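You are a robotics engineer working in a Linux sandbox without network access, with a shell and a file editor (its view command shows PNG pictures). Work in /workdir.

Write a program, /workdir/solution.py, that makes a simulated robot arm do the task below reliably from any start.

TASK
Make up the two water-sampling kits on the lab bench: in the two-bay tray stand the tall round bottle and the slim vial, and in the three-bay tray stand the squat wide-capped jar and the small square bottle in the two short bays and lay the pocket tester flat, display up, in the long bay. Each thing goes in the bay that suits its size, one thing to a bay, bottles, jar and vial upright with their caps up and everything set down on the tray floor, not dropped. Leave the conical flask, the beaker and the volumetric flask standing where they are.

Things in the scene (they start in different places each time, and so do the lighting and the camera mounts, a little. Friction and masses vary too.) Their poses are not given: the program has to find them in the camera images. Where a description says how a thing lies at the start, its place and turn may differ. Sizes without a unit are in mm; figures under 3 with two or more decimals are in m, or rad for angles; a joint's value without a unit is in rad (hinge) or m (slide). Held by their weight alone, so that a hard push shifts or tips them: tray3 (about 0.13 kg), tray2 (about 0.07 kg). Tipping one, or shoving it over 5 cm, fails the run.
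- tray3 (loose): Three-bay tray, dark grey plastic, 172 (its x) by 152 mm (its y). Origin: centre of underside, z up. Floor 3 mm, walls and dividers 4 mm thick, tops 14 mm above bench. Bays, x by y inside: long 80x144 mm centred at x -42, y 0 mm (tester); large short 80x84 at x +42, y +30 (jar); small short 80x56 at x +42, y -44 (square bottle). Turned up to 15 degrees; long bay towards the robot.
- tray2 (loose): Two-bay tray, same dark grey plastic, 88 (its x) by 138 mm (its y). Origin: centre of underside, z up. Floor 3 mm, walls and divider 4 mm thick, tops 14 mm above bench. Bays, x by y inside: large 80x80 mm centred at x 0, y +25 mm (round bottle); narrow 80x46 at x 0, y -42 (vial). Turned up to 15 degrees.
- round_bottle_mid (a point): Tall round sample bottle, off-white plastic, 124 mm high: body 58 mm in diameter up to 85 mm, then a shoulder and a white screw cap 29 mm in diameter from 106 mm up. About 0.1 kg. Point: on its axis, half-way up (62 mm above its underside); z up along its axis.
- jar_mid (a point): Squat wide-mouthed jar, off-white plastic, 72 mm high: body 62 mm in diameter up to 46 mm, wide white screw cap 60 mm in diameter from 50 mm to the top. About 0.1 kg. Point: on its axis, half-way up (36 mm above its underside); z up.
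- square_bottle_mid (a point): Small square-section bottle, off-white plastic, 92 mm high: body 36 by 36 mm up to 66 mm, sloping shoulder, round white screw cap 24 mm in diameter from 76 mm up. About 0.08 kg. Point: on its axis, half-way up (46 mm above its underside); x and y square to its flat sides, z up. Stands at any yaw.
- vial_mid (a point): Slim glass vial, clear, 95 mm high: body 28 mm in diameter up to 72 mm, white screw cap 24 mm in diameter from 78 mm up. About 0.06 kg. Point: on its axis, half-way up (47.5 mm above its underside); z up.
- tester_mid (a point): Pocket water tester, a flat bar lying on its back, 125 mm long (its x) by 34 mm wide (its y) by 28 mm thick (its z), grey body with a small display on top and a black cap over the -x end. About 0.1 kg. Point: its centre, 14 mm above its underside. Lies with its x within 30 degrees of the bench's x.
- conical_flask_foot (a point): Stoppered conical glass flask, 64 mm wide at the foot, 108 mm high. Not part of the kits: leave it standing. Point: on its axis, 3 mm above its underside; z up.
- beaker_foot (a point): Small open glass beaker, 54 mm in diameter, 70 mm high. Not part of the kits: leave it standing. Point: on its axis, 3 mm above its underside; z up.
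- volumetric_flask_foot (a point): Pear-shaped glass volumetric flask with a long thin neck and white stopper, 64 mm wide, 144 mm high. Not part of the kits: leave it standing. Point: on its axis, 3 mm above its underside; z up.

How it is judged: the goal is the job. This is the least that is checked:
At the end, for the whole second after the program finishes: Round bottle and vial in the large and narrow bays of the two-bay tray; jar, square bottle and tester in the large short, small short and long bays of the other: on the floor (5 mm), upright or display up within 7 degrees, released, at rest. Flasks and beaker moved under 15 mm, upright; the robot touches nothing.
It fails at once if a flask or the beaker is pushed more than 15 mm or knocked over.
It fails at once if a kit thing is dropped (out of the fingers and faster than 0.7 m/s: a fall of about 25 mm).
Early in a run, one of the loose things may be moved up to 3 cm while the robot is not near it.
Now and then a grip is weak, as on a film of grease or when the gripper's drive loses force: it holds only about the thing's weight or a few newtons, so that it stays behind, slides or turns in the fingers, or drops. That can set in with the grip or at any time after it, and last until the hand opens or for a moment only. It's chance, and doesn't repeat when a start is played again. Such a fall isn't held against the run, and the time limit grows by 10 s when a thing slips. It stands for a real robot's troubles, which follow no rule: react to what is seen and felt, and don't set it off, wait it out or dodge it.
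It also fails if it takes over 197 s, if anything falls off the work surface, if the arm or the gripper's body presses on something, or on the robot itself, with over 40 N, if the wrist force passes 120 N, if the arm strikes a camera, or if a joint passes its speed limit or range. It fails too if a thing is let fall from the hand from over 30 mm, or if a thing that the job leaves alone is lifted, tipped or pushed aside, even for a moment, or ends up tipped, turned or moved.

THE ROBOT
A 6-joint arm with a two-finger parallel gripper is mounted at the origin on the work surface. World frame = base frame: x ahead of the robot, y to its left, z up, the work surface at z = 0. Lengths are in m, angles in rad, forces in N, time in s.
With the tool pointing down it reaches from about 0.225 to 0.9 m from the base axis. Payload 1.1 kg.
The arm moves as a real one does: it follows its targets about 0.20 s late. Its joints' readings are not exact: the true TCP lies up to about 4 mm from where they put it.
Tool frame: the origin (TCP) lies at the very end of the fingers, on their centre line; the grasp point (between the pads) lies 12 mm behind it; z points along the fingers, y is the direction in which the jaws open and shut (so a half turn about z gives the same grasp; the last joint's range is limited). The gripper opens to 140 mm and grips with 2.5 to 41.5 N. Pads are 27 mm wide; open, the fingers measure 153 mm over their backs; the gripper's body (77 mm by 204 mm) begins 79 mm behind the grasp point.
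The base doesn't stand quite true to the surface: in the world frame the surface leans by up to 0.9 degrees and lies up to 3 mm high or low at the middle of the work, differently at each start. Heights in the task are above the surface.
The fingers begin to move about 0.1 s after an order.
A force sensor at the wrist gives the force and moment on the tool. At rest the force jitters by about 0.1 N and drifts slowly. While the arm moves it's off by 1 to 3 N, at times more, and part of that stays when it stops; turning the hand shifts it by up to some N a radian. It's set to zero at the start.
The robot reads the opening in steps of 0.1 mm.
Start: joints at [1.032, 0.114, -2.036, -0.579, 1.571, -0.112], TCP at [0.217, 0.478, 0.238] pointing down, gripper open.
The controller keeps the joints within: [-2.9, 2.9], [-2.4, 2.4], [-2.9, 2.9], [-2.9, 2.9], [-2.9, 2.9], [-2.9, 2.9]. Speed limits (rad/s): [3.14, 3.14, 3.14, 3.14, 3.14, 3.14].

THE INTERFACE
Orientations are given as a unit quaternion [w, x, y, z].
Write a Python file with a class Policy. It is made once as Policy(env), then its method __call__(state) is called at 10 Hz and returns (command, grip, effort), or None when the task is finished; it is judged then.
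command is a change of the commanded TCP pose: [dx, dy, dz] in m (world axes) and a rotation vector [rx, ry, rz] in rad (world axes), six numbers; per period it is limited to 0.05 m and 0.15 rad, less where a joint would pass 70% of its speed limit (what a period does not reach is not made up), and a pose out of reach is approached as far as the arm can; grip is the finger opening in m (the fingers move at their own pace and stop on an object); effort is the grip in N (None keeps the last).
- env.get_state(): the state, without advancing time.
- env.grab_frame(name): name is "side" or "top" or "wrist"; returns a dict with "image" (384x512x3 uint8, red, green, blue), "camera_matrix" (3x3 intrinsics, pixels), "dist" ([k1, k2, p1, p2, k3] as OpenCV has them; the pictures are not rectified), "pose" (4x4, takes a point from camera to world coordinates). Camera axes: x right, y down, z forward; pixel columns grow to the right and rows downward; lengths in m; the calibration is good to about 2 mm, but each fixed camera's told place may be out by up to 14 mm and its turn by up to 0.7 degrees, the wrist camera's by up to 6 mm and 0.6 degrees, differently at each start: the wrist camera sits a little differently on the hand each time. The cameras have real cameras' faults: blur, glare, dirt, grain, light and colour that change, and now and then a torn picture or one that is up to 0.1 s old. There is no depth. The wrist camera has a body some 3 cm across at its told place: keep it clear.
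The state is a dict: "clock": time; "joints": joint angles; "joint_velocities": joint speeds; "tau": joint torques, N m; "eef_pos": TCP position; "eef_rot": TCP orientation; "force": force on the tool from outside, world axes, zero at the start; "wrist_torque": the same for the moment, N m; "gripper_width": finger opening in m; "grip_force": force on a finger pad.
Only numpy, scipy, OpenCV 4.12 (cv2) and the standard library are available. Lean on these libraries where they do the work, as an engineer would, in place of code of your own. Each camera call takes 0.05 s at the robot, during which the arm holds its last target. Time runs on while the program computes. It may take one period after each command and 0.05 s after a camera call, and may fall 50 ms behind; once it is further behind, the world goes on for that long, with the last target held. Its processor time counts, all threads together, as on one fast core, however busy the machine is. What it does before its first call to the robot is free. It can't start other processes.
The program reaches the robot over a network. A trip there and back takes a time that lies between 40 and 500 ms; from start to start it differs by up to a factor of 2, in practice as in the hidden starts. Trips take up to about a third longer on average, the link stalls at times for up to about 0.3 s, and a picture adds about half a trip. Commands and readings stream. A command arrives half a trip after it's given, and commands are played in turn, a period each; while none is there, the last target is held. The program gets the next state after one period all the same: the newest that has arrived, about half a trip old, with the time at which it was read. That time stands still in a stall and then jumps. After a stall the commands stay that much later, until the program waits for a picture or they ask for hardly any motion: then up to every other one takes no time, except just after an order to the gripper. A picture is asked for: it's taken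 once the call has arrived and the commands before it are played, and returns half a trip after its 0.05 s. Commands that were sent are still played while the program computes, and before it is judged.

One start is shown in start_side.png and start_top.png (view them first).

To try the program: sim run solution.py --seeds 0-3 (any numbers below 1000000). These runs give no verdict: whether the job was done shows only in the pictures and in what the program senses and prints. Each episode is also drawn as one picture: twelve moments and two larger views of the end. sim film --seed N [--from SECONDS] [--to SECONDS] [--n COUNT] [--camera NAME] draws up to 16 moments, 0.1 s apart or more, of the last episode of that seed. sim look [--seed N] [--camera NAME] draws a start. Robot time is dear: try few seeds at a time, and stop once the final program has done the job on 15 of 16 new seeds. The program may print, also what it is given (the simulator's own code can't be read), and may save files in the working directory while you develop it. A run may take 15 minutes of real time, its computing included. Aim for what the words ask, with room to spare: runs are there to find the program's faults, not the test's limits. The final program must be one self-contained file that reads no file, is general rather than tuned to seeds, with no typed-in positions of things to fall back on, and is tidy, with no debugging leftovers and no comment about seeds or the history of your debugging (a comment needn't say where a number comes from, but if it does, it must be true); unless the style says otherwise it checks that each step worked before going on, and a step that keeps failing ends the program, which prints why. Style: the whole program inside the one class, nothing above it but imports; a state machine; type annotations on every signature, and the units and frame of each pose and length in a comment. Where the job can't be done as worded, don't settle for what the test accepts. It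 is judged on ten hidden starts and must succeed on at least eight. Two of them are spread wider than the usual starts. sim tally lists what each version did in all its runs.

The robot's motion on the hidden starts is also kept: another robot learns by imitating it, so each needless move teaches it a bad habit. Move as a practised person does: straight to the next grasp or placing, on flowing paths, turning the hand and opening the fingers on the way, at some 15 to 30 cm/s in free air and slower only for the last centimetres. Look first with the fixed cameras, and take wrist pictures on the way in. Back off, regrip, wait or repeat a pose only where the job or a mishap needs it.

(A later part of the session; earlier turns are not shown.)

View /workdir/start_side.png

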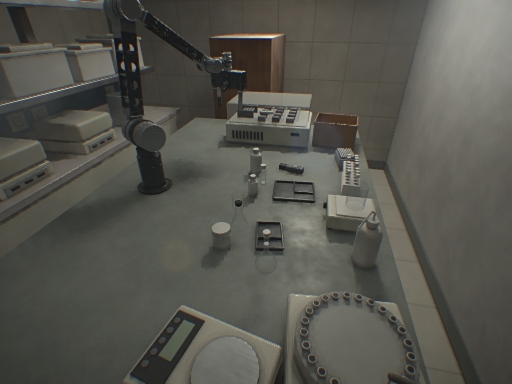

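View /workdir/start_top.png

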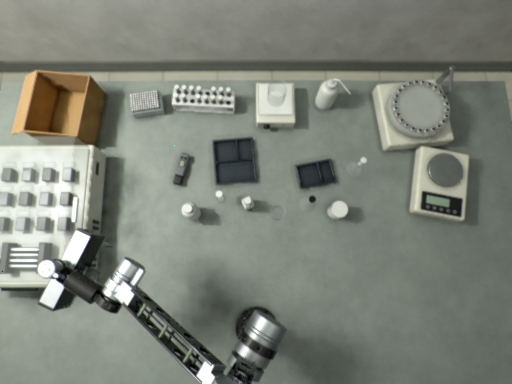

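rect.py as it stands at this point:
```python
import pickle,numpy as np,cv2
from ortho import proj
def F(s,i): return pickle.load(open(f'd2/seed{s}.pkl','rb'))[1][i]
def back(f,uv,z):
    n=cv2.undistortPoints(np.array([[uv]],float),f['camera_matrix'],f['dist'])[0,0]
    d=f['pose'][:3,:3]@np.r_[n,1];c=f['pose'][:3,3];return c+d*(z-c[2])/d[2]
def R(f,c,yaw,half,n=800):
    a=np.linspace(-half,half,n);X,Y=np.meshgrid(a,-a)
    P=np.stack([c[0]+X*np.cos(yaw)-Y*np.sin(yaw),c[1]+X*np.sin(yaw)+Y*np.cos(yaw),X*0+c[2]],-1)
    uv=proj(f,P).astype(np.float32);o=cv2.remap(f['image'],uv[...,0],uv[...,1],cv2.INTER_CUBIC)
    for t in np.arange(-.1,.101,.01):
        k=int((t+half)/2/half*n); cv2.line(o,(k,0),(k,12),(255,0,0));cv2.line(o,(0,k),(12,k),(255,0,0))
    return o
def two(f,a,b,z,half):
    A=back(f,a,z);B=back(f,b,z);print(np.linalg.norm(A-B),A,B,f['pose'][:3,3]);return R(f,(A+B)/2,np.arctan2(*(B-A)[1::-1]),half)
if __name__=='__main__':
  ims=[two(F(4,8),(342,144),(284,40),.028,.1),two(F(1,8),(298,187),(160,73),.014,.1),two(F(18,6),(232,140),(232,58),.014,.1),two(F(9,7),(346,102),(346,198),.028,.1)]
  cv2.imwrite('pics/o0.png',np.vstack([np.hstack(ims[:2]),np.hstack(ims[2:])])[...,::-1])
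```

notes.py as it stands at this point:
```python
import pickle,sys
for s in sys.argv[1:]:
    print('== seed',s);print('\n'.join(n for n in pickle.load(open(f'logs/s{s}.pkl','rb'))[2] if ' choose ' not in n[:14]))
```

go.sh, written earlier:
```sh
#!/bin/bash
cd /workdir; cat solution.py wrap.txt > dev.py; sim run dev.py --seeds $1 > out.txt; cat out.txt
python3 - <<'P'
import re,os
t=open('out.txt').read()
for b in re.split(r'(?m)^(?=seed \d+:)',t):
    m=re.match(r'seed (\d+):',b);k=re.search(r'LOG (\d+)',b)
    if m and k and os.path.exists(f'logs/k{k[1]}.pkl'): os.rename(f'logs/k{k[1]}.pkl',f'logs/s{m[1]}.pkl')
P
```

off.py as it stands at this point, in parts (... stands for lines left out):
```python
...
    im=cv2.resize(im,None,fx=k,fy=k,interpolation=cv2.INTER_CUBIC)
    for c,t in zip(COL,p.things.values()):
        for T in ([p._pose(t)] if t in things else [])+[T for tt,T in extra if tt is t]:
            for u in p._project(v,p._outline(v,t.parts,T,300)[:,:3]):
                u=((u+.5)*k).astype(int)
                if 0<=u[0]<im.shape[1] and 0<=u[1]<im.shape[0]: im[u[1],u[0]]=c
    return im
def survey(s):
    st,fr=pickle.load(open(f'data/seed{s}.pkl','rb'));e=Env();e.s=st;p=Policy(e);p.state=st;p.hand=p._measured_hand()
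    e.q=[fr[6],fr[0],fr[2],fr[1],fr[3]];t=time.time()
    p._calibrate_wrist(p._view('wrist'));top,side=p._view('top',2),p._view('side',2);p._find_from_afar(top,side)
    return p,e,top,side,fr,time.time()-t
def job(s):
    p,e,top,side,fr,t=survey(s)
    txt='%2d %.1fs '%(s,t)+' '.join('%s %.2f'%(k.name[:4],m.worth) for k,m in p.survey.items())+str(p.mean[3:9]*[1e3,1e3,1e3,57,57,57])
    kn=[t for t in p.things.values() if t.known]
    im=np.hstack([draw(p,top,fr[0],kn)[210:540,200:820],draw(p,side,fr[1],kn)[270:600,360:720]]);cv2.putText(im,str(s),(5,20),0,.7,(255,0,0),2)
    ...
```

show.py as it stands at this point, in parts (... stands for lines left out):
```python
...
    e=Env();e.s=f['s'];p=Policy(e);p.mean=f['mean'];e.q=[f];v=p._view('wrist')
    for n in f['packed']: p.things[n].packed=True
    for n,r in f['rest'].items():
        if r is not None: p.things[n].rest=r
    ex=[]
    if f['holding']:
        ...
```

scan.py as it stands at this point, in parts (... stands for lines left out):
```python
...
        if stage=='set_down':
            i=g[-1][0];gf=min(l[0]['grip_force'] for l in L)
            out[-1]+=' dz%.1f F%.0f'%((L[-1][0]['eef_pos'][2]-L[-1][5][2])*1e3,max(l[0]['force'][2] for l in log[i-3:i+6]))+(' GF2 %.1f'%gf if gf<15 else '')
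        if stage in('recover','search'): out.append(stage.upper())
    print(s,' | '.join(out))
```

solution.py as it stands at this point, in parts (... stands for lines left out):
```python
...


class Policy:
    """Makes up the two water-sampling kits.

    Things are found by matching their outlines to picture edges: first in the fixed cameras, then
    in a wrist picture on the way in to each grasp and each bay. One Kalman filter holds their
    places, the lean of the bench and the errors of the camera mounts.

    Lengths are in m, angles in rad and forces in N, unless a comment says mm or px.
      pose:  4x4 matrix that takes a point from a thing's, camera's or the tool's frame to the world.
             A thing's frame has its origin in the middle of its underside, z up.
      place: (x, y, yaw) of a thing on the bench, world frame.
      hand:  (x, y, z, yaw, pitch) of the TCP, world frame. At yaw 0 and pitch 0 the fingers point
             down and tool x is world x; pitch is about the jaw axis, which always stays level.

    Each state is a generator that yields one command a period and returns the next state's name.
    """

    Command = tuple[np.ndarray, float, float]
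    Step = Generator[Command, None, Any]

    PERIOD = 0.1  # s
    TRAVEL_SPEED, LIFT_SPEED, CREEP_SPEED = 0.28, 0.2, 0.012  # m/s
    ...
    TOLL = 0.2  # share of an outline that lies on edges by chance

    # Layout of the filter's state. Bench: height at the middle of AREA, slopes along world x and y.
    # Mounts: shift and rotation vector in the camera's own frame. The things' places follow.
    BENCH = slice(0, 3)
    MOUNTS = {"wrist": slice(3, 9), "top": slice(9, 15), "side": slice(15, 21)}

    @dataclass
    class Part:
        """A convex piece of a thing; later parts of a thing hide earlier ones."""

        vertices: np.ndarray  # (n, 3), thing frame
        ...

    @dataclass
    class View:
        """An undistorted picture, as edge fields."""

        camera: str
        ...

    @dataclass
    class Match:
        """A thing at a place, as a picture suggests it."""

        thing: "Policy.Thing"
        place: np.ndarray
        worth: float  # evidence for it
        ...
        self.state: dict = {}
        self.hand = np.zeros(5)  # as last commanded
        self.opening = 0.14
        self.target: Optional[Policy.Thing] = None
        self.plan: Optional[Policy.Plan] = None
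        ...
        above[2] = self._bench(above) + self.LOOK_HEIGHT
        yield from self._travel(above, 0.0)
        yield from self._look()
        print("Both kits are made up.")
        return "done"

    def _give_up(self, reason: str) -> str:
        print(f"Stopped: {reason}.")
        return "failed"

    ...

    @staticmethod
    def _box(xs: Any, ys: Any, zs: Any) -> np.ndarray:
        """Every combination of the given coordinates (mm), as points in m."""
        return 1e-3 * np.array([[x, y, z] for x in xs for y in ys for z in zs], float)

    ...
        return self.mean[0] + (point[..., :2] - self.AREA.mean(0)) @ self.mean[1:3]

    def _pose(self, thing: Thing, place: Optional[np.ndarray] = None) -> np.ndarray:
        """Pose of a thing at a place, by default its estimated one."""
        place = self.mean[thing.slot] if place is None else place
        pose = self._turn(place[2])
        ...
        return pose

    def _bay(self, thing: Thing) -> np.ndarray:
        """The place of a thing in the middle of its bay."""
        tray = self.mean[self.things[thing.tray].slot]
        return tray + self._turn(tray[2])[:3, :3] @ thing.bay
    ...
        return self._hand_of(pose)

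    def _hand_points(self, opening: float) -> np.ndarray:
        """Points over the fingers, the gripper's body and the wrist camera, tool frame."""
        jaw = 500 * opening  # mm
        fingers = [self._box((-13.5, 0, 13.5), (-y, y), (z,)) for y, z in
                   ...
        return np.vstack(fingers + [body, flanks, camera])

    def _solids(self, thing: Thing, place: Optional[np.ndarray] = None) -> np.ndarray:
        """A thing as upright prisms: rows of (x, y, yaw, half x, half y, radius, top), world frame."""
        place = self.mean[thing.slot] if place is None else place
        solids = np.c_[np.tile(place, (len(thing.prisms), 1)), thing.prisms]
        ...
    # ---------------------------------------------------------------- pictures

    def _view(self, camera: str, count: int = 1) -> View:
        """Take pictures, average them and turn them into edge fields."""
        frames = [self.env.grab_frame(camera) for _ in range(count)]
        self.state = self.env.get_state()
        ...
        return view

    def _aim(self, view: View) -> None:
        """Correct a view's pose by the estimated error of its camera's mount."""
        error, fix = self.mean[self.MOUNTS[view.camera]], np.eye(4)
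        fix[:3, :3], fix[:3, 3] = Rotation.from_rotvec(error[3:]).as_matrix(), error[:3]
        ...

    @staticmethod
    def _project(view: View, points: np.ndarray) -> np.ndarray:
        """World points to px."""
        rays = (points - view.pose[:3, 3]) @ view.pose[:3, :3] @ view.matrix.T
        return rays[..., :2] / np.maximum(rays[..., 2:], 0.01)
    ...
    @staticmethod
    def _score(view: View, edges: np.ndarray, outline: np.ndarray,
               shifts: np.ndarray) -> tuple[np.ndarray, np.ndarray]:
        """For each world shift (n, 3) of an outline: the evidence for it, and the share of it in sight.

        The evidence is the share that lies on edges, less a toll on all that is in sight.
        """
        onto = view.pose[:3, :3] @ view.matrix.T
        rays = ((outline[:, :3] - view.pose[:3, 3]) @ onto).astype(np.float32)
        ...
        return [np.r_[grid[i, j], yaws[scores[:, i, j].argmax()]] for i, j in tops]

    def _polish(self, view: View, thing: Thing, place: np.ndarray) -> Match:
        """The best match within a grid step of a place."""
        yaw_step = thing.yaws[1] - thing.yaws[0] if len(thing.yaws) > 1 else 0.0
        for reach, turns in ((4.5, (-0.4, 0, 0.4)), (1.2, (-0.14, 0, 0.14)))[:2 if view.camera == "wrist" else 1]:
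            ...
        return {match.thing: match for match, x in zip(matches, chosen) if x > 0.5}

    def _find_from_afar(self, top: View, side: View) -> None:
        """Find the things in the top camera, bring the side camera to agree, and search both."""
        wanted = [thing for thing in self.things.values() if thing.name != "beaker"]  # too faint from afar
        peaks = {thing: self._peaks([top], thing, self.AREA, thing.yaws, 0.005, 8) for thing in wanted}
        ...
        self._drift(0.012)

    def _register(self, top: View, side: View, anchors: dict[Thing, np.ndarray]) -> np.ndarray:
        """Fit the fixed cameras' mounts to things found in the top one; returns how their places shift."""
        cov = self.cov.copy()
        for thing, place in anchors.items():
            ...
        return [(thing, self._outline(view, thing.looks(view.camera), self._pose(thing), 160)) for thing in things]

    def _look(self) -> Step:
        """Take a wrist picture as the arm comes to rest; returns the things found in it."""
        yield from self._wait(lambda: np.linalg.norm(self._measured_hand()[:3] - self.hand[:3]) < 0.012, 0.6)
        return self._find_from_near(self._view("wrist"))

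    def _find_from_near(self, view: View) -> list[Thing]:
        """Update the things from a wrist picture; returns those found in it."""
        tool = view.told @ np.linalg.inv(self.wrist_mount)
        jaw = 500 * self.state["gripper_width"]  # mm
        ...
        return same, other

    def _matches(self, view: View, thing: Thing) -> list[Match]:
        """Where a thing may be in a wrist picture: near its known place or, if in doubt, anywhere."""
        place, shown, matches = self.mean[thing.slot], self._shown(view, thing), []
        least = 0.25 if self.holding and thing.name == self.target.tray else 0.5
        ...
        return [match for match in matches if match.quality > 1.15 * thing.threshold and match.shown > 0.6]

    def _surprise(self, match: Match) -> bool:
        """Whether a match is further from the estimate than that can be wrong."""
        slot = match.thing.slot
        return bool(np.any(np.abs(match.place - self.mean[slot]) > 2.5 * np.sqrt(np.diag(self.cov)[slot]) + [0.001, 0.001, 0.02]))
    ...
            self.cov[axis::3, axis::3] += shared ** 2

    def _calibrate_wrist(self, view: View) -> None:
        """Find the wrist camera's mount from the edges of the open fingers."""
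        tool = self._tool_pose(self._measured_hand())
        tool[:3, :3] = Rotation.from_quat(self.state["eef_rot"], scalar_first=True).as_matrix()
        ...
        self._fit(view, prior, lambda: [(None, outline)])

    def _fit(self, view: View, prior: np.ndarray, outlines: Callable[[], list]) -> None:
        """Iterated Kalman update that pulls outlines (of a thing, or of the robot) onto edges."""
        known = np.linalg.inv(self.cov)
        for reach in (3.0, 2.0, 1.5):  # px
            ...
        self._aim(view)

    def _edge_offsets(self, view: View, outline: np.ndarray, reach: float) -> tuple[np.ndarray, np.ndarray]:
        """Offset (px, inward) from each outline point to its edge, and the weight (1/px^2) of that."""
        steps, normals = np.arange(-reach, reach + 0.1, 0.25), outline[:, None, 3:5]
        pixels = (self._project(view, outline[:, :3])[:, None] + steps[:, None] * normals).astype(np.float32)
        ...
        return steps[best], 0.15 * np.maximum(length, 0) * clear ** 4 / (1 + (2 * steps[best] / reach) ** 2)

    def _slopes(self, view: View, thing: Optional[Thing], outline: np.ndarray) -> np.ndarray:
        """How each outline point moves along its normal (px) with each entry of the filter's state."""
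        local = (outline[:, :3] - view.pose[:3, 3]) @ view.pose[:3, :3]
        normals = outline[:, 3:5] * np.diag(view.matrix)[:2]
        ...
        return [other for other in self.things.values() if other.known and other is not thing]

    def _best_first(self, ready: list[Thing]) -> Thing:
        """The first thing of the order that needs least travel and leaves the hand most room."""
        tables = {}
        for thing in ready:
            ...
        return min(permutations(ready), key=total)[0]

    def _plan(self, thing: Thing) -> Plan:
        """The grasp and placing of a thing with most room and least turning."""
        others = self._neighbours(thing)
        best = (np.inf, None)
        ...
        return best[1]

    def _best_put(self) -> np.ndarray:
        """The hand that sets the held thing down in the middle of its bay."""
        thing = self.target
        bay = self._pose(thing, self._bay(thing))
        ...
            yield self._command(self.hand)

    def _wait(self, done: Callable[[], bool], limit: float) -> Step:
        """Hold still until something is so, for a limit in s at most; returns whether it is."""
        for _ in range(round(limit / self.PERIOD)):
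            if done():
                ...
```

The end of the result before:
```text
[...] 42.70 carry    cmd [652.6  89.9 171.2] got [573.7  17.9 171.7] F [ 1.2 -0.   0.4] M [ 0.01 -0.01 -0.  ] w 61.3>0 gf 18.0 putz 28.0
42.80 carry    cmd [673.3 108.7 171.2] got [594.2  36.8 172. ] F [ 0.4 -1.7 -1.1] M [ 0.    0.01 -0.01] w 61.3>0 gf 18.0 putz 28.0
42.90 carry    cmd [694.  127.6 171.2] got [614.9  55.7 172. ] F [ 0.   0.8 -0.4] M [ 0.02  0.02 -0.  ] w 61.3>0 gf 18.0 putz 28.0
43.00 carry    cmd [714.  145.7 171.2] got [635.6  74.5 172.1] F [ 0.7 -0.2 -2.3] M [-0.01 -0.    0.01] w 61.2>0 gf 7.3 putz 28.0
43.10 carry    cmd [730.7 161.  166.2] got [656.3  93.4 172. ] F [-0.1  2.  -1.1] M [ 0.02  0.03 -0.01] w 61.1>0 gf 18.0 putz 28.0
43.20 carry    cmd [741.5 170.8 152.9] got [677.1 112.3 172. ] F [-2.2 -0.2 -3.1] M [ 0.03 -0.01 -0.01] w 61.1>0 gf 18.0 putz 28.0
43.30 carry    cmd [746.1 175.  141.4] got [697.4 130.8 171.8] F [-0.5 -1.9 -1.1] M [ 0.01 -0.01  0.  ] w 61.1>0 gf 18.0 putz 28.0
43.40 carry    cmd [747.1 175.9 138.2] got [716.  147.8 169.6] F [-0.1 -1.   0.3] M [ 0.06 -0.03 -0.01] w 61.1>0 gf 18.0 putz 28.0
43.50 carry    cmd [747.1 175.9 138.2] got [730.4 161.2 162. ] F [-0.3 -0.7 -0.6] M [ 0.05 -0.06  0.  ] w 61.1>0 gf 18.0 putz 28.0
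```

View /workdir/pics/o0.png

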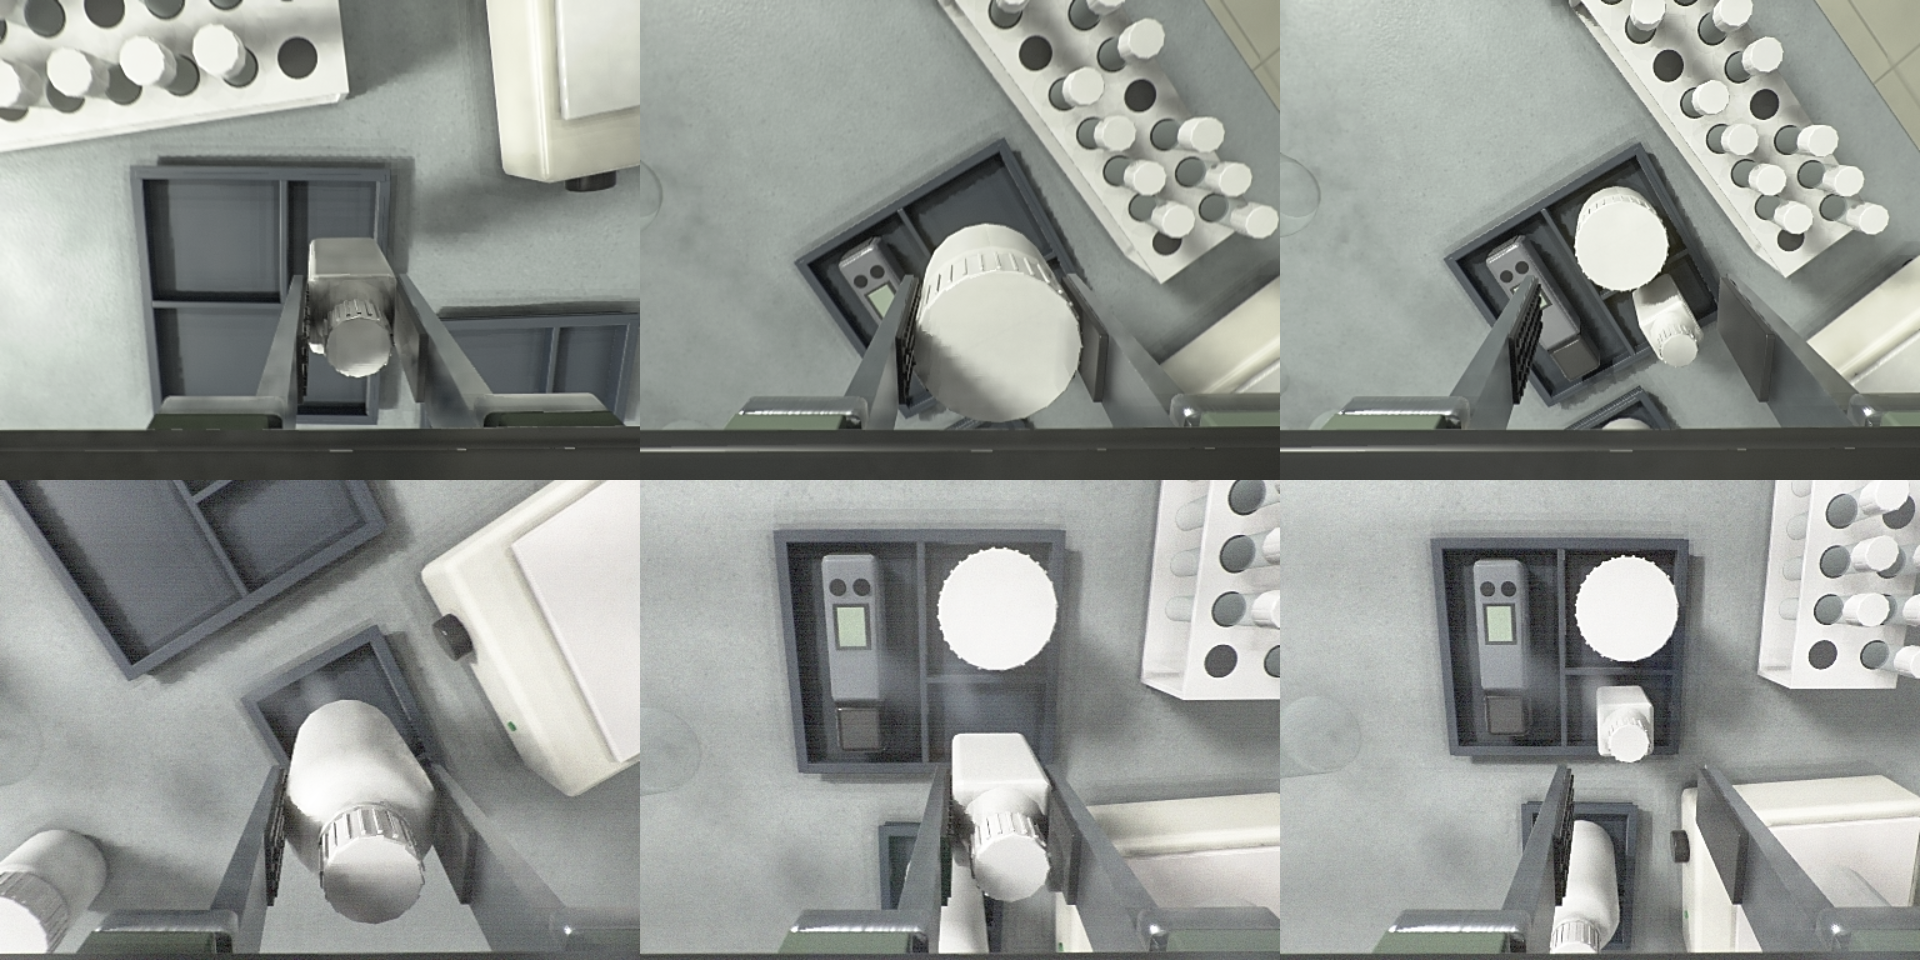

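```bash
cd /workdir; python3 - <<'E'
import pickle,numpy as np,cv2
np.set_printoptions(precision=3,suppress=True)
sel=pickle.load(open('/tmp/sel.pkl','rb'))
def ray(i,uv):
    f=sel[i];uv=(np.array(uv,float)-[640*(i%3),480*(i//3)])/1.25
    n=cv2.undistortPoints(uv[None,None],f['camera_matrix'],f['dist'])[0,0];d=f['pose'][:3,:3]@np.r_[n,1];return f['pose'][:3,3],d/np.linalg.norm(d)
def tri(*o):
    A=0;b=0
    for i,uv in o:
        c,d=ray(i,uv);M=np.eye(3)-np.outer(d,d);A=A+M;b=b+M@c
    return np.linalg.solve(A,b)
print('tube',tri((0,(216,50)),(1,(1173,218)),(2,(1795,215))))
print('rack corner',tri((0,(349,92)),(1,(1163,281)),(2,(1787,275))))
print('plate corner',tri((0,(565,118)),(3,(512,546))))
from rect import back
import pickle
st,fr=pickle.load(open('data/seed7.pkl','rb'));sel=[fr[0],fr[1]]
def ray(i,uv):
    f=sel[i];uv=(np.array(uv,float)+[0,150-850*i])/3
    n=cv2.undistortPoints(uv[None,None],f['camera_matrix'],f['dist'])[0,0];d=f['pose'][:3,:3]@np.r_[n,1];return f['pose'][:3,3],d/np.linalg.norm(d)
print('hotplate beaker rim',tri((0,(870,140)),(1,(1050,1285))))
print('wash top',tri((0,(1042,133)),(1,(1112,1338))),'spout',tri((0,(1088,180)),(1,(1066,1388))))
print('analyser top corner',tri((0,(318,255)),(1,(920,1090))),'bottom',tri((0,(352,290)),(1,(920,1143))))
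print('scale corner',tri((0,(1235,548)),(1,(555,1632))),'centrifuge',tri((0,(1172,357)),(1,(868,1587))))
E
```

```text
tube [0.839 0.131 0.091]
rack corner [0.818 0.081 0.05 ]
plate corner [ 0.786 -0.018  0.059]
hotplate beaker rim [ 0.843 -0.082  0.131]
wash top [ 0.861 -0.28   0.187] spout [ 0.816 -0.342  0.169]
analyser top corner [0.641 0.578 0.136] bottom [0.643 0.579 0.027]
scale corner [ 0.411 -0.577  0.043] centrifuge [ 0.653 -0.492  0.046]
```

```bash
cd /workdir; cp solution.py v1.py; cat > solution.py <<'E'
from dataclasses import dataclass, field, replace
from itertools import permutations
from typing import Any, Callable, Generator, Optional

import cv2
import numpy as np
from scipy.ndimage import maximum_filter
from scipy.optimize import Bounds, LinearConstraint, milp
from scipy.spatial.transform import Rotation


class Policy:
    """Makes up the two water-sampling kits.

    Things are found by matching their outlines to picture edges: first in the fixed cameras, then
    in a wrist picture on the way in to each grasp and each bay. One Kalman filter holds their
    places, the lean of the bench and the errors of the camera mounts.

    Lengths are in m, angles in rad and forces in N, unless a comment says mm or px.
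      pose:  4x4 matrix that takes a point from a thing's, a camera's or the tool's frame to the world.
             A thing's frame has its origin in the middle of its underside, z up.
      place: (x, y, yaw) of a thing on the bench, world frame.
      hand:  (x, y, z, yaw, pitch) of the TCP, world frame. At yaw 0 and pitch 0 the fingers point
             down and tool x is world x; pitch is about the jaw axis, which always stays level.
      grip:  pose of a held thing in the tool frame.

    The program is a state machine. Each state is a generator that yields one command a period and
    returns the name of the next state:
      survey -> choose -> approach -> grasp -> carry -> set_down -> release -> choose ... -> finish,
    with search, slipped and recover for mishaps.
    """

    Command = tuple[np.ndarray, float, float]
    Step = Generator[Command, None, Any]

    PERIOD = 0.1  # s
    TRAVEL_SPEED, CARRY_SPEED, LIFT_SPEED, CREEP_SPEED = 0.28, 0.22, 0.2, 0.011  # m/s
    TURN_SPEED = 1.1  # rad/s
    EFFORT, TOUCH_FORCE, BUMP_FORCE = 18.0, 2.5, 9.0  # N
    MAX_OPENING, JAW_PLAY = 0.14, 0.02  # m; the play is the opening beyond a thing's width
    LOOK_HEIGHT = 0.165  # m, TCP above the bench for the picture before a grasp; clears every thing
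    FLOOR, RIM = 0.003, 0.014  # m, tray floor and wall tops above the bench
    AREA = np.array([[0.23, -0.54], [0.74, 0.54]])  # m, corners of the searched area, world x and y
    REACH = 0.82  # m, things are looked for within this distance of the base axis
    FREE_X, FREE_Y = 0.79, 0.555  # m, world x and y beyond which tall equipment borders the work area
    TOLL = 0.2  # share of an outline that lies on edges by chance
    MAX_TRIES = 5

    # Layout of the filter's state. Bench: world z at the middle of AREA, slopes along world x and y.
    # Mounts: shift and rotation vector in the camera's own frame. The things' places follow.
    BENCH = slice(0, 3)
    MOUNTS = {"wrist": slice(3, 9), "top": slice(9, 15), "side": slice(15, 21)}
    PLACES = 21

    @dataclass
    class Part:
        """A convex piece of a thing; later parts of a thing hide earlier ones."""

        vertices: np.ndarray  # m, (n, 3), thing frame
        bright: float  # weight of its outline where the part is brighter than what is around it
        dark: float  # the same where it is darker
        opaque: bool = True

    @dataclass
    class Shape:
        """A thing in one attitude, standing or fallen over."""

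        parts: list
        prisms: np.ndarray  # m, rows of (half x, half y, corner radius, top), thing frame
        yaws: np.ndarray  # yaws to try when its turn is unknown
        threshold: float  # least quality of a match in a wrist picture
        grasps: tuple = ()  # rows of (x, z, yaw, pitch, width, cost): TCP in the standing thing's frame
        turns: int = 1  # how many times each grasp repeats in a full turn about z
        far_parts: tuple = ()  # how it looks to the fixed cameras, if that differs
        flat: bool = False  # low enough for other things to hide much of it
        rest: np.ndarray = field(default_factory=lambda: np.eye(4))  # the standing frame's pose in this one

    @dataclass(eq=False)
    class Thing:
        name: str
        standing: "Policy.Shape"
        tray: str = ""
        bay: tuple = ()  # (x, y, yaw) of its bay, tray frame
        slack: tuple = ()  # m, how far it can stand off the middle of its bay along the tray's x and y
        turns: int = 1  # how many ways round it fits its bay
        fallen: Optional["Policy.Shape"] = None
        shape: Optional["Policy.Shape"] = None  # its present attitude
        slot: slice = field(default_factory=lambda: slice(0))  # of its place in the filter
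        known: bool = False  # that place means something
        seen: bool = False  # the wrist camera has confirmed it
        trust: int = 0  # sightings at that place; with two it is not looked for elsewhere
        loose: bool = False  # it got away from the fingers, so it may have fallen over or onto a tray
        packed: bool = False
        tries: int = 0

    @dataclass
    class View:
        """An undistorted picture, as edge fields."""

        camera: str
        matrix: np.ndarray  # intrinsics, px
        told: np.ndarray  # camera pose as told
        pose: np.ndarray  # camera pose with the mount's error taken out
        gradient: np.ndarray  # grey levels per px
        fine: np.ndarray  # gradient scaled to unit length at clear edges, and 1 where nothing hides the scene
        coarse: np.ndarray  # the same, blurred for a wide search

    @dataclass
    class Match:
        """A thing at a place, as a picture suggests it."""

        thing: "Policy.Thing"
        place: np.ndarray
        quality: float  # share of the outline in sight that lies on edges
        shown: float  # share of the outline that is in sight
        worth: float  # evidence for it

    @dataclass
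    class Plan:
        grip: np.ndarray
        width: float  # m, of the thing between the pads
        pick: np.ndarray  # hand
        put: np.ndarray  # hand
        clearance: float  # m, least distance of the hand from other things

    def __init__(self, env: Any) -> None:
        cv2.setNumThreads(1)
        self.env = env
        self.things = {thing.name: thing for thing in self._catalogue()}
        self.kit = [thing for thing in self.things.values() if thing.tray]
        for i, thing in enumerate(self.things.values()):
            thing.shape, thing.slot = thing.standing, slice(self.PLACES + 3 * i, self.PLACES + 3 * i + 3)
        spread = [0.002, 0.008, 0.008] + [0.003] * 3 + [0.004] * 3 + ([0.008] * 3 + [0.007] * 3) * 2
        spread += [0.05, 0.05, 0.3] * len(self.things)
        self.mean, self.cov = np.zeros(len(spread)), np.diag(np.square(spread))
        self.state: dict = {}
        self.wrist_mount = np.eye(4)  # told pose of the wrist camera in the tool frame
        self.hand, self.opening = np.zeros(5), self.MAX_OPENING  # as last commanded
        self.target: Optional[Policy.Thing] = None
        self.plan: Optional[Policy.Plan] = None
        self.holding = False
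        self.placings = 0  # tries at the bay with the thing now held
        self.machine = self._run()

    def __call__(self, state: dict) -> Optional[Command]:
        self.state = state
        return next(self.machine, None)

    # ---------------------------------------------------------------- states

    def _run(self) -> Step:
        states = {"survey": self._survey, "choose": self._choose, "search": self._search,
                  "approach": self._approach, "grasp": self._grasp, "carry": self._carry,
                  "set_down": self._set_down, "release": self._release, "slipped": self._slipped,
                  "recover": self._recover, "finish": self._finish}
        name = "survey"
        while name in states:
            name = yield from states[name]()

    def _survey(self) -> Step:
        """Find the wrist camera's mount from the fingers, and the things with the fixed cameras."""
        yield from ()
        self.hand = self._hand_of(self._measured_pose())
        self._calibrate_wrist(self._view("wrist"))
        self._find_from_afar(self._view("top", 2), self._view("side", 2))
        return "choose"

    def _choose(self) -> Step:
        """Decide which thing to pack next."""
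        yield from ()
        left = [thing for thing in self.kit if not thing.packed]
        if not left:
            return "finish"
        ready = [thing for thing in left if thing.known and self.things[thing.tray].known]
        self.target = self._best_first(ready) if ready else left[0]
        return "approach" if ready else "search"

    def _search(self) -> Step:
        """Fly over the bench until the wrist camera finds the target or its tray, whichever is missing."""
        wanted = self.things[self.target.tray] if self.holding or self.target.known else self.target
        self.target.tries += 1
        for xs, ys in (((0.56,), (-0.3, 0, 0.3)), ((0.42,), (-0.36, -0.12, 0.12, 0.36))):  # world frame
            lookouts = [np.array([x, y, 0.28, 0, 0]) for x in xs for y in ys]
            while lookouts and not wanted.known and self.target.tries <= self.MAX_TRIES:
                lookouts.sort(key=lambda hand: np.linalg.norm(hand[:2] - self.hand[:2]))
                yield from self._travel(lookouts.pop(0), 0.03, opening=None if self.holding else self.MAX_OPENING)
                yield from self._look()
        if not wanted.known:
            return self._give_up(f"the {wanted.name} is not to be found")
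        return "carry" if self.holding else "choose"

    def _approach(self) -> Step:
        """Fly to above the target, turning and opening the hand on the way, and see where it really is."""
        thing = self.target
        thing.tries += 1
        if thing.tries > 2 * self.MAX_TRIES:
            return self._give_up(f"the {thing.name} is still not packed after {thing.tries - 1} tries")
        self.plan = self._plan(thing)
        expected = self.mean[thing.slot].copy()
        above = np.r_[expected[:2], self._bench(expected) + self.LOOK_HEIGHT, self.plan.pick[3], 0]
        yield from self._travel(above, 0.03, opening=self._play(self.plan.width))
        if thing not in (yield from self._look()):
            if thing not in (yield from self._look()):
                thing.known, thing.seen, thing.trust = False, False, 0
                return "choose"
        if self._in_bay(thing):
            thing.packed, thing.loose = True, False
            return "choose"
        moved = np.linalg.norm(self.mean[thing.slot][:2] - expected[:2])
        if moved > (0.006 if thing.shape is thing.fallen else 0.06):  # seen from askew, or still rolling
            return "approach"
        self.plan = self._plan(thing)
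        others = [other for other in self.kit if other.known and not other.packed and self.things[other.tray].known]
        if self.plan.clearance < 0.006 and self._best_first(others) is not thing:
            return "choose"
        if self.plan.clearance < -0.003:
            return self._give_up(f"there is no room for the hand to move the {thing.name}")
        return "grasp"

    def _grasp(self) -> Step:
        """Sink around the target and close; the width and the grip force tell whether that worked."""
        plan = self.plan
        self.opening = self._play(plan.width)
        if not (yield from self._travel(plan.pick, 0.003, alarm=self._bump_alarm())):
            return "recover"
        yield from self._wait(lambda: self._lag() < 0.025, 0.6)
        for _ in range(2):
            self.opening = 0.0
            firm = yield from self._wait(lambda: self.state["grip_force"] > 0.6 * self.EFFORT, 1.2)
            if abs(self.state["gripper_width"] - plan.width) > 0.005:
                break
            if firm:
                plan.width, self.holding, self.placings = self.state["gripper_width"], True, 0
                return "carry"
            yield from self._open(plan.width)
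        return "recover"

    def _carry(self) -> Step:
        """Carry the thing to above its bay; see where the tray really is and how the thing hangs."""
        thing, tray = self.target, self.things[self.target.tray]
        self.placings += 1
        if self.placings > self.MAX_TRIES:
            return self._give_up(f"the {thing.name} cannot be brought into its bay")
        above = self._best_put() + [0, 0, 0.06 * min(self.placings, 3), 0, 0]
        # Rise clear of the thing's top first, so that the fingers cannot drag it over if it stays behind.
        top = self._solids(thing)[:, 6].max() + 0.004 if self.placings == 1 else -1.0
        if not (yield from self._travel(above, 0.03, leave=top, stay_high=True, alarm=self._slip_alarm)):
            return "slipped"
        found = yield from self._look()
        if self._slip_alarm():
            return "slipped"
        if tray not in found and self.placings < 3:
            return "carry"
        if tray not in found and not tray.seen:
            tray.known = False
            return "search"
        self.plan.put = self._best_put()
        return "set_down"

    def _set_down(self) -> Step:
        """Lower the thing into its bay, the last millimetres slowly, until the floor is felt."""
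        put, bumped = self.plan.put, self._bump_alarm()
        yield from self._travel(put + [0, 0, 0.003, 0, 0], 0.003, alarm=lambda: bumped() or self._slip_alarm())
        forces = []
        while not (bumped() or self._slip_alarm()) and self.hand[2] > put[2] - 0.016:
            if self._lag() < 0.012:
                forces.append(self.state["force"][2])
                if forces[-1] - np.median(forces) > self.TOUCH_FORCE:
                    break
            yield self._command(self.hand - [0, 0, self.CREEP_SPEED * self.PERIOD, 0, 0])
        if self._slip_alarm():
            return "slipped"
        height = self.state["eef_pos"][2]
        yield self._command(np.r_[self.hand[:2], max(height - 0.001, self.hand[2]), self.hand[3:]])
        on_wall = height - put[2] > 0.75 * (self.RIM - self.FLOOR)
        return "carry" if on_wall and self.placings < 3 else "release"

    def _release(self) -> Step:
        """Let go, and see that the thing stays in its bay."""
        thing = self.target
        yield from self._open(self.plan.width)
        pose = self._measured_pose() @ self.plan.grip
        self._reset(thing, np.r_[pose[:2, 3], np.arctan2(pose[1, 0], pose[0, 0])], 0.003)
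        self.holding, thing.packed, thing.loose, thing.shape = False, True, False, thing.standing
        if thing in (yield from self._look()) and self._in_bay(thing):
            return "choose"
        thing.packed, thing.loose = False, True
        return "approach"

    def _slipped(self) -> Step:
        """The fingers have closed further: the thing is gone, or has slid down and hangs by its cap."""
        thing, plan = self.target, self.plan
        self._reset(thing, np.r_[self.state["eef_pos"][:2], self.mean[thing.slot][2]], 0.03)
        width = np.inf
        while width - self.state["gripper_width"] > 0.0005:
            width = self.state["gripper_width"]
            yield from self._wait(lambda: False, 0.3)
        if width < 0.015:
            print(f"The {thing.name} slipped out of the fingers.")
            return "recover"
        print(f"The {thing.name} slid in the fingers.")
        plan.width = width
        if not thing.shape.flat:
            plan.grip[2, 3] = max(plan.grip[2, 3], thing.standing.prisms[:, 3].max() - 0.025)
        yield from self._look()
        return "carry"

    def _recover(self) -> Step:
        """Open the empty hand and look for the thing afresh."""
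        thing = self.target
        yield from self._open(max(self.plan.width, self.state["gripper_width"]))
        self.holding, thing.loose, thing.seen, thing.trust = False, True, False, 0
        return "approach"

    def _finish(self) -> Step:
        """Lift the hand clear and check the kit things below it."""
        yield from self._travel(np.r_[self.hand[:2], self._bench(self.hand) + self.LOOK_HEIGHT, self.hand[3:]], 0.0)
        found = yield from self._look()
        for thing in self.kit:
            if thing in found and not self._in_bay(thing):
                thing.packed, thing.loose = False, True
                return "choose"
        print("Both kits are made up.")
        return "done"

    @staticmethod
    def _give_up(reason: str) -> str:
        print(f"Stopped: {reason}.")
        return "failed"

    def _slip_alarm(self) -> bool:
        return self.state["gripper_width"] < self.plan.width - 0.0025

    def _bump_alarm(self) -> Callable[[], bool]:
        """A test for whether something pushes the hand up harder than it does now."""
        before = self.state["force"][2]
        return lambda: self.state["force"][2] - before > self.BUMP_FORCE

    # ---------------------------------------------------------------- the things

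    @classmethod
    def _catalogue(cls) -> list[Thing]:
        """Shapes, grasps and bays. Parts and prisms are written in mm, in the thing's frame."""
        part, box, shape, thing, no_yaw = cls.Part, cls._box, cls.Shape, cls.Thing, np.zeros(1)

        def lathe(*rings: tuple, at: tuple = (0, 0)) -> np.ndarray:  # rings of (radius, height)
            angles = np.linspace(0, 2 * np.pi, 24, endpoint=False)
            return 1e-3 * np.array([[at[0] + r * np.cos(a), at[1] + r * np.sin(a), z]
                                    for r, z in rings for a in angles])

        def prisms(*rows: tuple) -> np.ndarray:
            return 1e-3 * np.array(rows, float)

        def from_above(*rows: tuple) -> tuple:  # rows of (z in mm, width in mm, cost)
            return tuple((0, 1e-3 * z, 0, 0, 1e-3 * width, cost) for z, width, cost in rows)

        def tray(name: str, x: float, y: float, *bays: tuple) -> Policy.Thing:  # half sizes over the lip
            near = [part(box((-x, x), (-y, y), (12, 14)), 0.2, 0.6), *(part(box(*b, (14,)), -0.5, 1) for b in bays)]
            far = (part(box((-x, x), (-y, y), (8, 14)), -0.3, 1), *(part(box(*b, (14,)), 0.3, 0.4) for b in bays))
            yaws = np.radians(np.arange(-24, 25, 6))
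            return thing(name, shape(near, prisms((x, y, 0, 14)), yaws, 0.48, far_parts=far, flat=True))

        def bottle(name: str, standing: Policy.Shape, *bay: Any) -> Policy.Thing:
            return thing(name, standing, *bay, standing.turns, cls._on_its_side(standing))

        buttons = [part(lathe((4.8, 28), at=(43.2, y)), 0, 1) for y in (-7, 7)]
        across = [(x, z, yaw, pitch, 0.034, 3 * (z - 0.008) + 2 * abs(x) + 0.25 * abs(pitch))
                  for x, z, tilt in [(0, 0.008, 0), (0, 0.015, 0), (0.02, 0.012, 0), (-0.014, 0.012, 0),
                                     (0, 0.012, 0.3), (0.02, 0.012, 0.5), (-0.014, 0.012, 0.5)]
                  for pitch in {tilt, -tilt} for yaw in (0, np.pi)]
        lengthwise = [(0, 0.014, yaw, 0, 0.125, 0.3) for yaw in (-np.pi / 2, np.pi / 2)]
        tester = shape(
            [part(box((-28, 60), (-16.5, 16.5), (3, 25)), 0.2, 0.2),
             part(box((-61.6, -27.3), (-15.5, 15.5), (25,)), 0, 0.6),
             part(box((5.7, 34.3), (-11.1, 11.1), (28,)), -0.5, 1),
             part(box((8.4, 31.6), (-8.3, 8.3), (28,)), 1, -0.5), *buttons],
            prisms((62.5, 17, 0, 28)), np.radians(np.arange(0, 360, 12)), 0.45, (*across, *lengthwise), flat=True,
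            far_parts=(part(box((-28, 61), (-16.5, 16.5), (2, 26)), 0.3, 0.6),
                       part(box((-62.5, -27.5), (-16, 16), (2, 26)), 0, 1),
                       part(box((8, 32), (-9, 9), (28,)), 1.5, 0), *buttons))
        round_bottle = shape(
            [part(lathe((28, 0), (29, 3), (29, 85), (25, 94), (14, 103)), 1, 0.6),
             part(lathe((14.5, 106), (14.5, 124)), 0.5, 0.3), part(lathe((14.5, 124)), 1, 0.3)],
            prisms((0, 0, 29, 98), (0, 0, 15, 124)), no_yaw, 0.45, from_above((55, 58, 0), (106, 29, 0.2)), 24)
        jar = shape(
            [part(lathe((30, 0), (31, 3), (31, 46), (30, 72)), 1, 0.6), part(lathe((30, 72)), 1, 0.2)],
            prisms((0, 0, 31, 72)), no_yaw, 0.5, from_above((26, 62, 0), (50, 60, 0.12)), 24)
        square_bottle = shape(
            [part(np.vstack([box((-18, 18), (-16, 16), (1, 65)), box((-16, 16), (-18, 18), (1, 65))]), 1, 0.6),
             part(lathe((12, 76), (12, 92)), 0.5, 0.3), part(lathe((12, 92)), 1, 0.3)],
            prisms((18, 18, 0, 72), (0, 0, 12, 92)), np.radians(np.arange(0, 90, 22.5)), 0.45,
            from_above((35, 36, 0), (48, 36, 0.07), (76, 24, 0.25)), 4)
        vial = shape(
            [part(lathe((14, 0), (14, 72)), 0.3, 0.3, False), part(lathe((12.3, 2), (12.3, 5)), 1, 0),
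             part(lathe((12, 78), (12, 95)), 0.5, 0.3), part(lathe((12, 95)), 1, 0.2)],
            prisms((0, 0, 14, 95)), no_yaw, 0.45, from_above((42, 28, 0), (55, 28, 0.07), (77, 24, 0.2)), 24)
        conical_flask = shape(
            [part(lathe((30, 0), (32, 5), (13, 75)), 0.3, 0.3, False), part(lathe((11.3, 96), (12.4, 108)), 0, 2)],
            prisms((0, 0, 32, 25), (0, 0, 26, 55), (0, 0, 16, 108)), no_yaw, 0.5)
        volumetric_flask = shape(
            [part(lathe((20, 0), (29, 12), (32, 28), (28, 44), (10, 68)), 0.4, 0.4, False),
             part(lathe((8, 102)), 0.5, 0), part(lathe((9.5, 134), (10.7, 144)), 1.5, 0)],
            prisms((0, 0, 32, 58), (0, 0, 13, 144)), no_yaw, 0.45)
        beaker = shape(
            [part(lathe((24, 0), (25, 66)), 0.2, 0.2, False),
             part(lathe((26.8, 70)), 1, -1, False), part(lathe((23.7, 70)), -1, 1, False)],
            prisms((0, 0, 28, 70)), no_yaw, 0.3)
        return [
            tray("three-bay tray", 90, 80, ((-82, -2), (-72, 72)), ((2, 82), (-12, 72)), ((2, 82), (-72, -16))),
            tray("two-bay tray", 48, 73, ((-40, 40), (-15, 65)), ((-40, 40), (-65, -19))),
            thing("tester", tester, "three-bay tray", (-0.042, 0, np.pi / 2), (0.023, 0.0095), 2),
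            bottle("jar", jar, "three-bay tray", (0.042, 0.03, 0), (0.009, 0.011)),
            bottle("square bottle", square_bottle, "three-bay tray", (0.042, -0.044, 0), (0.022, 0.01)),
            bottle("round bottle", round_bottle, "two-bay tray", (0, 0.025, 0), (0.011, 0.011)),
            bottle("vial", vial, "two-bay tray", (0, -0.042, 0), (0.026, 0.009)),
            thing("conical flask", conical_flask), thing("volumetric flask", volumetric_flask), thing("beaker", beaker),
        ]

    @classmethod
    def _on_its_side(cls, standing: Shape) -> Shape:
        """A bottle fallen over, cap towards +x. It is grasped aslant, so the hand can stand it up."""
        radius, height = standing.prisms[0, 0] + standing.prisms[0, 2], standing.prisms[:, 3].max()
        rest = np.array([[0, 0, 1, -height / 2], [0, 1, 0, 0], [-1, 0, 0, radius], [0, 0, 0, 1]])
        parts = [replace(part, vertices=cls._apply(rest, part.vertices)) for part in standing.parts[:-1]]
        parts[-1] = replace(parts[-1], bright=1.0)
        grasps = []
        for slant in (0.55, 0.8, 1.05):  # between the fingers and the bottle's axis
            depth = min(radius - 0.0135 * np.cos(slant) - 0.003, 0.01)  # of the TCP beyond that axis
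            grasps += [(depth, 0.42 * height, yaw, pitch, 2 * radius, 0.3 * abs(slant - 0.8))
                       for yaw, pitch in ((0, -slant), (np.pi, slant))]
        return cls.Shape(parts, np.array([[height / 2, radius, 0, 2 * radius]]), np.radians(np.arange(0, 360, 12)),
                         0.42, tuple(grasps), rest=rest)

    @staticmethod
    def _box(xs: Any, ys: Any, zs: Any) -> np.ndarray:
        """Every combination of the given coordinates (mm), as points in m."""
        return 1e-3 * np.array([[x, y, z] for x in xs for y in ys for z in zs], float)

    def _bench(self, point: np.ndarray) -> np.ndarray:
        """World z of the bench under points given by their world x and y."""
        return self.mean[0] + (point[..., :2] - self.AREA.mean(0)) @ self.mean[1:3]

    def _support(self, thing: Thing, place: np.ndarray) -> float:
        """World z of what a thing rests on at a place: the bench, a tray's floor or its walls."""
        if thing.packed or (thing.loose and self._in_bay(thing, place)):
            return self._bench(place) + self.FLOOR
        if thing.loose:
            trays = np.vstack([self._solids(self.things[other.tray]) for other in self.kit])
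            if self._beside(place, trays).min() < 0:
                return self._bench(place) + (self.RIM if len(thing.shape.yaws) > 4 else self.FLOOR)
        return self._bench(place)

    def _pose(self, thing: Thing, place: Optional[np.ndarray] = None) -> np.ndarray:
        """Pose of a thing at a place, by default its estimated one."""
        place = self.mean[thing.slot] if place is None else place
        pose = self._turn(place[2])
        pose[:3, 3] = *place[:2], self._support(thing, place)
        return pose

    def _bay(self, thing: Thing) -> np.ndarray:
        """The place of a thing in the middle of its bay."""
        tray = self.mean[self.things[thing.tray].slot]
        return tray + self._turn(tray[2])[:3, :3] @ thing.bay

    def _bay_pose(self, thing: Thing) -> np.ndarray:
        return self._pose(replace(thing, packed=True), self._bay(thing))

    def _in_bay(self, thing: Thing, place: Optional[np.ndarray] = None) -> bool:
        """Whether a thing at a place, by default its estimated one, stands inside its bay."""
        place = self.mean[thing.slot] if place is None else place
        off = (place - self._bay(thing)) @ self._turn(self.mean[self.things[thing.tray].slot][2])[:3, :3]
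        askew = thing.shape.flat and abs(np.sin(off[2])) > 0.3
        return thing.shape is thing.standing and not askew and bool(np.all(np.abs(off[:2]) < np.add(thing.slack, 0.002)))

    def _reset(self, thing: Thing, place: np.ndarray, spread: float) -> None:
        """Start a thing's estimate afresh at a place, good to a spread in m."""
        self.mean[thing.slot] = place
        self.cov[thing.slot, :] = self.cov[:, thing.slot] = 0
        self.cov[thing.slot, thing.slot] = np.diag(np.square([spread, spread, 10 * spread]))
        thing.known = True

    # ---------------------------------------------------------------- geometry

    @staticmethod
    def _turn(yaw: float) -> np.ndarray:
        cos, sin = np.cos(yaw), np.sin(yaw)
        return np.array([[cos, -sin, 0, 0], [sin, cos, 0, 0], [0, 0, 1, 0], [0, 0, 0, 1]])

    @staticmethod
    def _apply(pose: np.ndarray, points: np.ndarray) -> np.ndarray:
        return points @ pose[:3, :3].T + pose[:3, 3]

    def _tool_pose(self, hand: np.ndarray) -> np.ndarray:
        cos, sin = np.cos(hand[4]), np.sin(hand[4])
        pose = self._turn(hand[3])
        pose[:3, :3] = pose[:3, :3] @ [[cos, 0, -sin], [0, -1, 0], [-sin, 0, -cos]]
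        pose[:3, 3] = hand[:3]
        return pose

    @staticmethod
    def _hand_of(pose: np.ndarray) -> np.ndarray:
        """The hand at a tool pose, its yaw within half a turn of its bearing from the base."""
        bearing = np.arctan2(pose[1, 3], pose[0, 3])
        yaw = bearing + (np.arctan2(pose[0, 1], -pose[1, 1]) - bearing + np.pi) % (2 * np.pi) - np.pi
        return np.r_[pose[:3, 3], yaw, np.arctan2(-pose[2, 0], -pose[2, 2])]

    def _measured_pose(self) -> np.ndarray:
        """The tool's pose as the robot reads it."""
        pose = np.eye(4)
        pose[:3, :3] = Rotation.from_quat(self.state["eef_rot"], scalar_first=True).as_matrix()
        pose[:3, 3] = self.state["eef_pos"]
        return pose

    def _hand_points(self, opening: float) -> np.ndarray:
        """Points over the fingers, the gripper's body and the wrist camera, tool frame."""
        jaw = 500 * opening  # mm, as are the coordinates below
        fingers = [self._box((-13.5, 0, 13.5), (-y, y), (z,))
                   for y, z in [(jaw, 0)] + [(jaw + 6.5 - 0.1 * z, z) for z in range(0, -81, -20)]]
        body = self._box(np.linspace(-38.5, 38.5, 6), np.linspace(-102, 102, 14), (-91,))
        flanks = self._box((-38.5, 38.5), np.linspace(-102, 102, 9), (-125, -160))
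        camera = self._box((57, 77, 97), (-33, -13, 7), (-153,))
        return np.vstack(fingers + [body, flanks, camera])

    def _solids(self, thing: Thing, place: Optional[np.ndarray] = None) -> np.ndarray:
        """A thing as upright prisms: rows of (x, y, yaw, half x, half y, radius, top), world frame."""
        place = self.mean[thing.slot] if place is None else place
        solids = np.c_[np.tile(place, (len(thing.shape.prisms), 1)), thing.shape.prisms]
        solids[:, 6] += self._support(thing, place)
        return solids

    @staticmethod
    def _beside(points: np.ndarray, solids: np.ndarray) -> np.ndarray:
        """Signed level distance of world points from each prism's footprint."""
        dx, dy = points[..., 0, None] - solids[:, 0], points[..., 1, None] - solids[:, 1]
        cos, sin = np.cos(solids[:, 2]), np.sin(solids[:, 2])
        u, v = np.abs(cos * dx + sin * dy) - solids[:, 3], np.abs(cos * dy - sin * dx) - solids[:, 4]
        outside = np.sqrt(np.maximum(u, 0) ** 2 + np.maximum(v, 0) ** 2)
        return outside + np.minimum(np.maximum(u, v), 0) - solids[:, 5]

    # ---------------------------------------------------------------- pictures

    def _view(self, camera: str, count: int = 1) -> View:
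        """Take pictures, average them and turn them into edge fields."""
        frames = [self.env.grab_frame(camera) for _ in range(count)]
        self.state = self.env.get_state()
        matrix, dist, told = frames[0]["camera_matrix"], frames[0]["dist"], frames[0]["pose"]
        grey = sum(cv2.cvtColor(frame["image"], cv2.COLOR_RGB2GRAY).astype(np.float32) for frame in frames) / count
        maps = cv2.initUndistortRectifyMap(matrix, dist, None, matrix, grey.shape[::-1], cv2.CV_32FC1)
        grey = cv2.remap(grey, *maps, cv2.INTER_CUBIC, borderMode=cv2.BORDER_REPLICATE)
        shown = np.zeros(grey.shape + (1,), np.float32)
        shown[4:-4, 4:-4] = 1

        def edges(blur: float) -> tuple[np.ndarray, np.ndarray]:  # blur in px
            smooth = cv2.GaussianBlur(grey, (0, 0), blur)
            dx, dy = cv2.Scharr(smooth, -1, 1, 0, scale=1 / 32), cv2.Scharr(smooth, -1, 0, 1, scale=1 / 32)
            size = cv2.magnitude(dx, dy)
            unclipped = size[::4, ::4][smooth[::4, ::4] < 250]
            noise = max(float(np.median(unclipped)), 0.25) if unclipped.size else 1.0
            scale = np.sqrt(size * size + 9 * noise * noise)
            return cv2.merge([dx, dy]), cv2.merge([dx / scale, dy / scale, np.ones_like(dx)]) * shown

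        view = self.View(camera, matrix, told, told, *edges(0.8), edges(2.0)[1])
        self._aim(view)
        return view

    def _aim(self, view: View) -> None:
        """Correct a view's pose by the estimated error of its camera's mount."""
        error, fix = self.mean[self.MOUNTS[view.camera]], np.eye(4)
        fix[:3, :3], fix[:3, 3] = Rotation.from_rotvec(error[3:]).as_matrix(), error[:3]
        view.pose = view.told @ fix

    @staticmethod
    def _project(view: View, points: np.ndarray) -> np.ndarray:
        """World points to px."""
        rays = (points - view.pose[:3, 3]) @ view.pose[:3, :3] @ view.matrix.T
        return rays[..., :2] / np.maximum(rays[..., 2:], 0.01)

    def _hide(self, view: View, solids: list[np.ndarray]) -> View:
        """The view without what lies behind convex solids, each given by its world points."""
        view = replace(view, fine=view.fine.copy(), coarse=view.coarse.copy())
        for points in solids:
            hull = cv2.convexHull(self._project(view, points).round().astype(np.int32))
            for edges in (view.fine, view.coarse):
                cv2.fillConvexPoly(edges, hull, 0)
                cv2.polylines(edges, [hull], True, 0, 4)
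        return view

    def _outline(self, view: View, shape: Shape, pose: np.ndarray, count: int) -> np.ndarray:
        """About count points on the visible outlines of a shape's parts at a pose.

        Rows: world point (3), inward normal in the picture (2), bright and dark weight (px of outline).
        """
        hulls = []
        for part in reversed(shape.far_parts if shape.far_parts and view.camera != "wrist" else shape.parts):
            points = self._apply(pose, part.vertices)
            pixels = self._project(view, points)
            order = cv2.convexHull(pixels.astype(np.float32), returnPoints=False)[:, 0]
            order = np.append(order, order[0])
            sides = np.diff(pixels[order], axis=0)
            hulls.append((part, points[order], pixels[order], sides, np.hypot(*sides.T) + 1e-9))
        spacing = max(sum(hull[4].sum() for hull in hulls) / count, 1.5)  # px
        rows, covers = [], []
        for part, points, pixels, sides, lengths in hulls:
            ends = np.cumsum(lengths)
            number = max(int(ends[-1] / spacing), 6)
            along = (np.arange(number) + 0.5) * ends[-1] / number
            side = np.searchsorted(ends, along)
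            back = ((ends[side] - along) / lengths[side])[:, None]
            normals = sides[:, ::-1] * [-1, 1] / lengths[:, None]
            row = np.empty((number, 7))
            row[:, :3] = back * points[side] + (1 - back) * points[side + 1]
            row[:, 3:5] = normals[side]
            row[:, 5:] = part.bright * ends[-1] / number, part.dark * ends[-1] / number
            at, keep = pixels[side + 1] - back * sides[side], np.ones(number, bool)
            for cover_normals, offsets in covers:
                keep &= (at @ cover_normals.T - offsets).min(1) < -0.5
            if part.opaque:
                covers.append((normals, (pixels[:-1] * normals).sum(1)))
            rows.append(row[keep])
        return np.vstack(rows)

    def _outlines(self, view: View, things: list[Thing]) -> list[tuple[Thing, np.ndarray]]:
        return [(thing, self._outline(view, thing.shape, self._pose(thing), 160)) for thing in things]

    def _score(self, view: View, edges: np.ndarray, outline: np.ndarray,
               shifts: np.ndarray) -> tuple[np.ndarray, np.ndarray]:
        """For each world shift (n, 3) of an outline: the evidence for it, and the share of it in sight.

        The evidence is the share that lies on edges, less a toll on all that is in sight.
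        """
        onto = view.pose[:3, :3] @ view.matrix.T
        rays = ((outline[:, :3] - view.pose[:3, 3]) @ onto).astype(np.float32)
        moves = (shifts @ onto).astype(np.float32)
        scale = 1 / np.maximum(moves[:, 2, None] + rays[:, 2], 0.01)
        columns, rows = ((moves[:, axis, None] + rays[:, axis]) * scale for axis in (0, 1))
        dx, dy, shown = cv2.split(cv2.remap(edges, columns, rows, cv2.INTER_LINEAR))
        nx, ny = outline[:, 3:5].T.astype(np.float32)
        bright, dark = (outline[:, 5:] / outline[:, 5:].max(1).sum()).T.astype(np.float32)
        across, along = dx * nx + dy * ny, dx * ny - dy * nx
        on_edges = (across * across - along * along) @ (bright + dark) + (across * np.abs(across)) @ (bright - dark)
        shown = shown @ np.maximum(bright, dark)
        return on_edges / 2 - self.TOLL * shown, shown

    def _quality(self, evidence: np.ndarray, shown: np.ndarray) -> np.ndarray:
        """The share of the outline in sight that lies on edges."""
        return self.TOLL + evidence / np.maximum(shown, 0.25)

    # ---------------------------------------------------------------- finding things

    def _peaks(self, views: list[View], thing: Thing, corners: np.ndarray, yaws: np.ndarray,
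               step: float, count: int) -> list[np.ndarray]:
        """The places that match a thing best on a grid between two corners (world x and y)."""
        xs, ys = (np.arange(low, high, step) for low, high in corners.T)
        grid = np.stack(np.meshgrid(xs, ys, indexing="ij"), -1)
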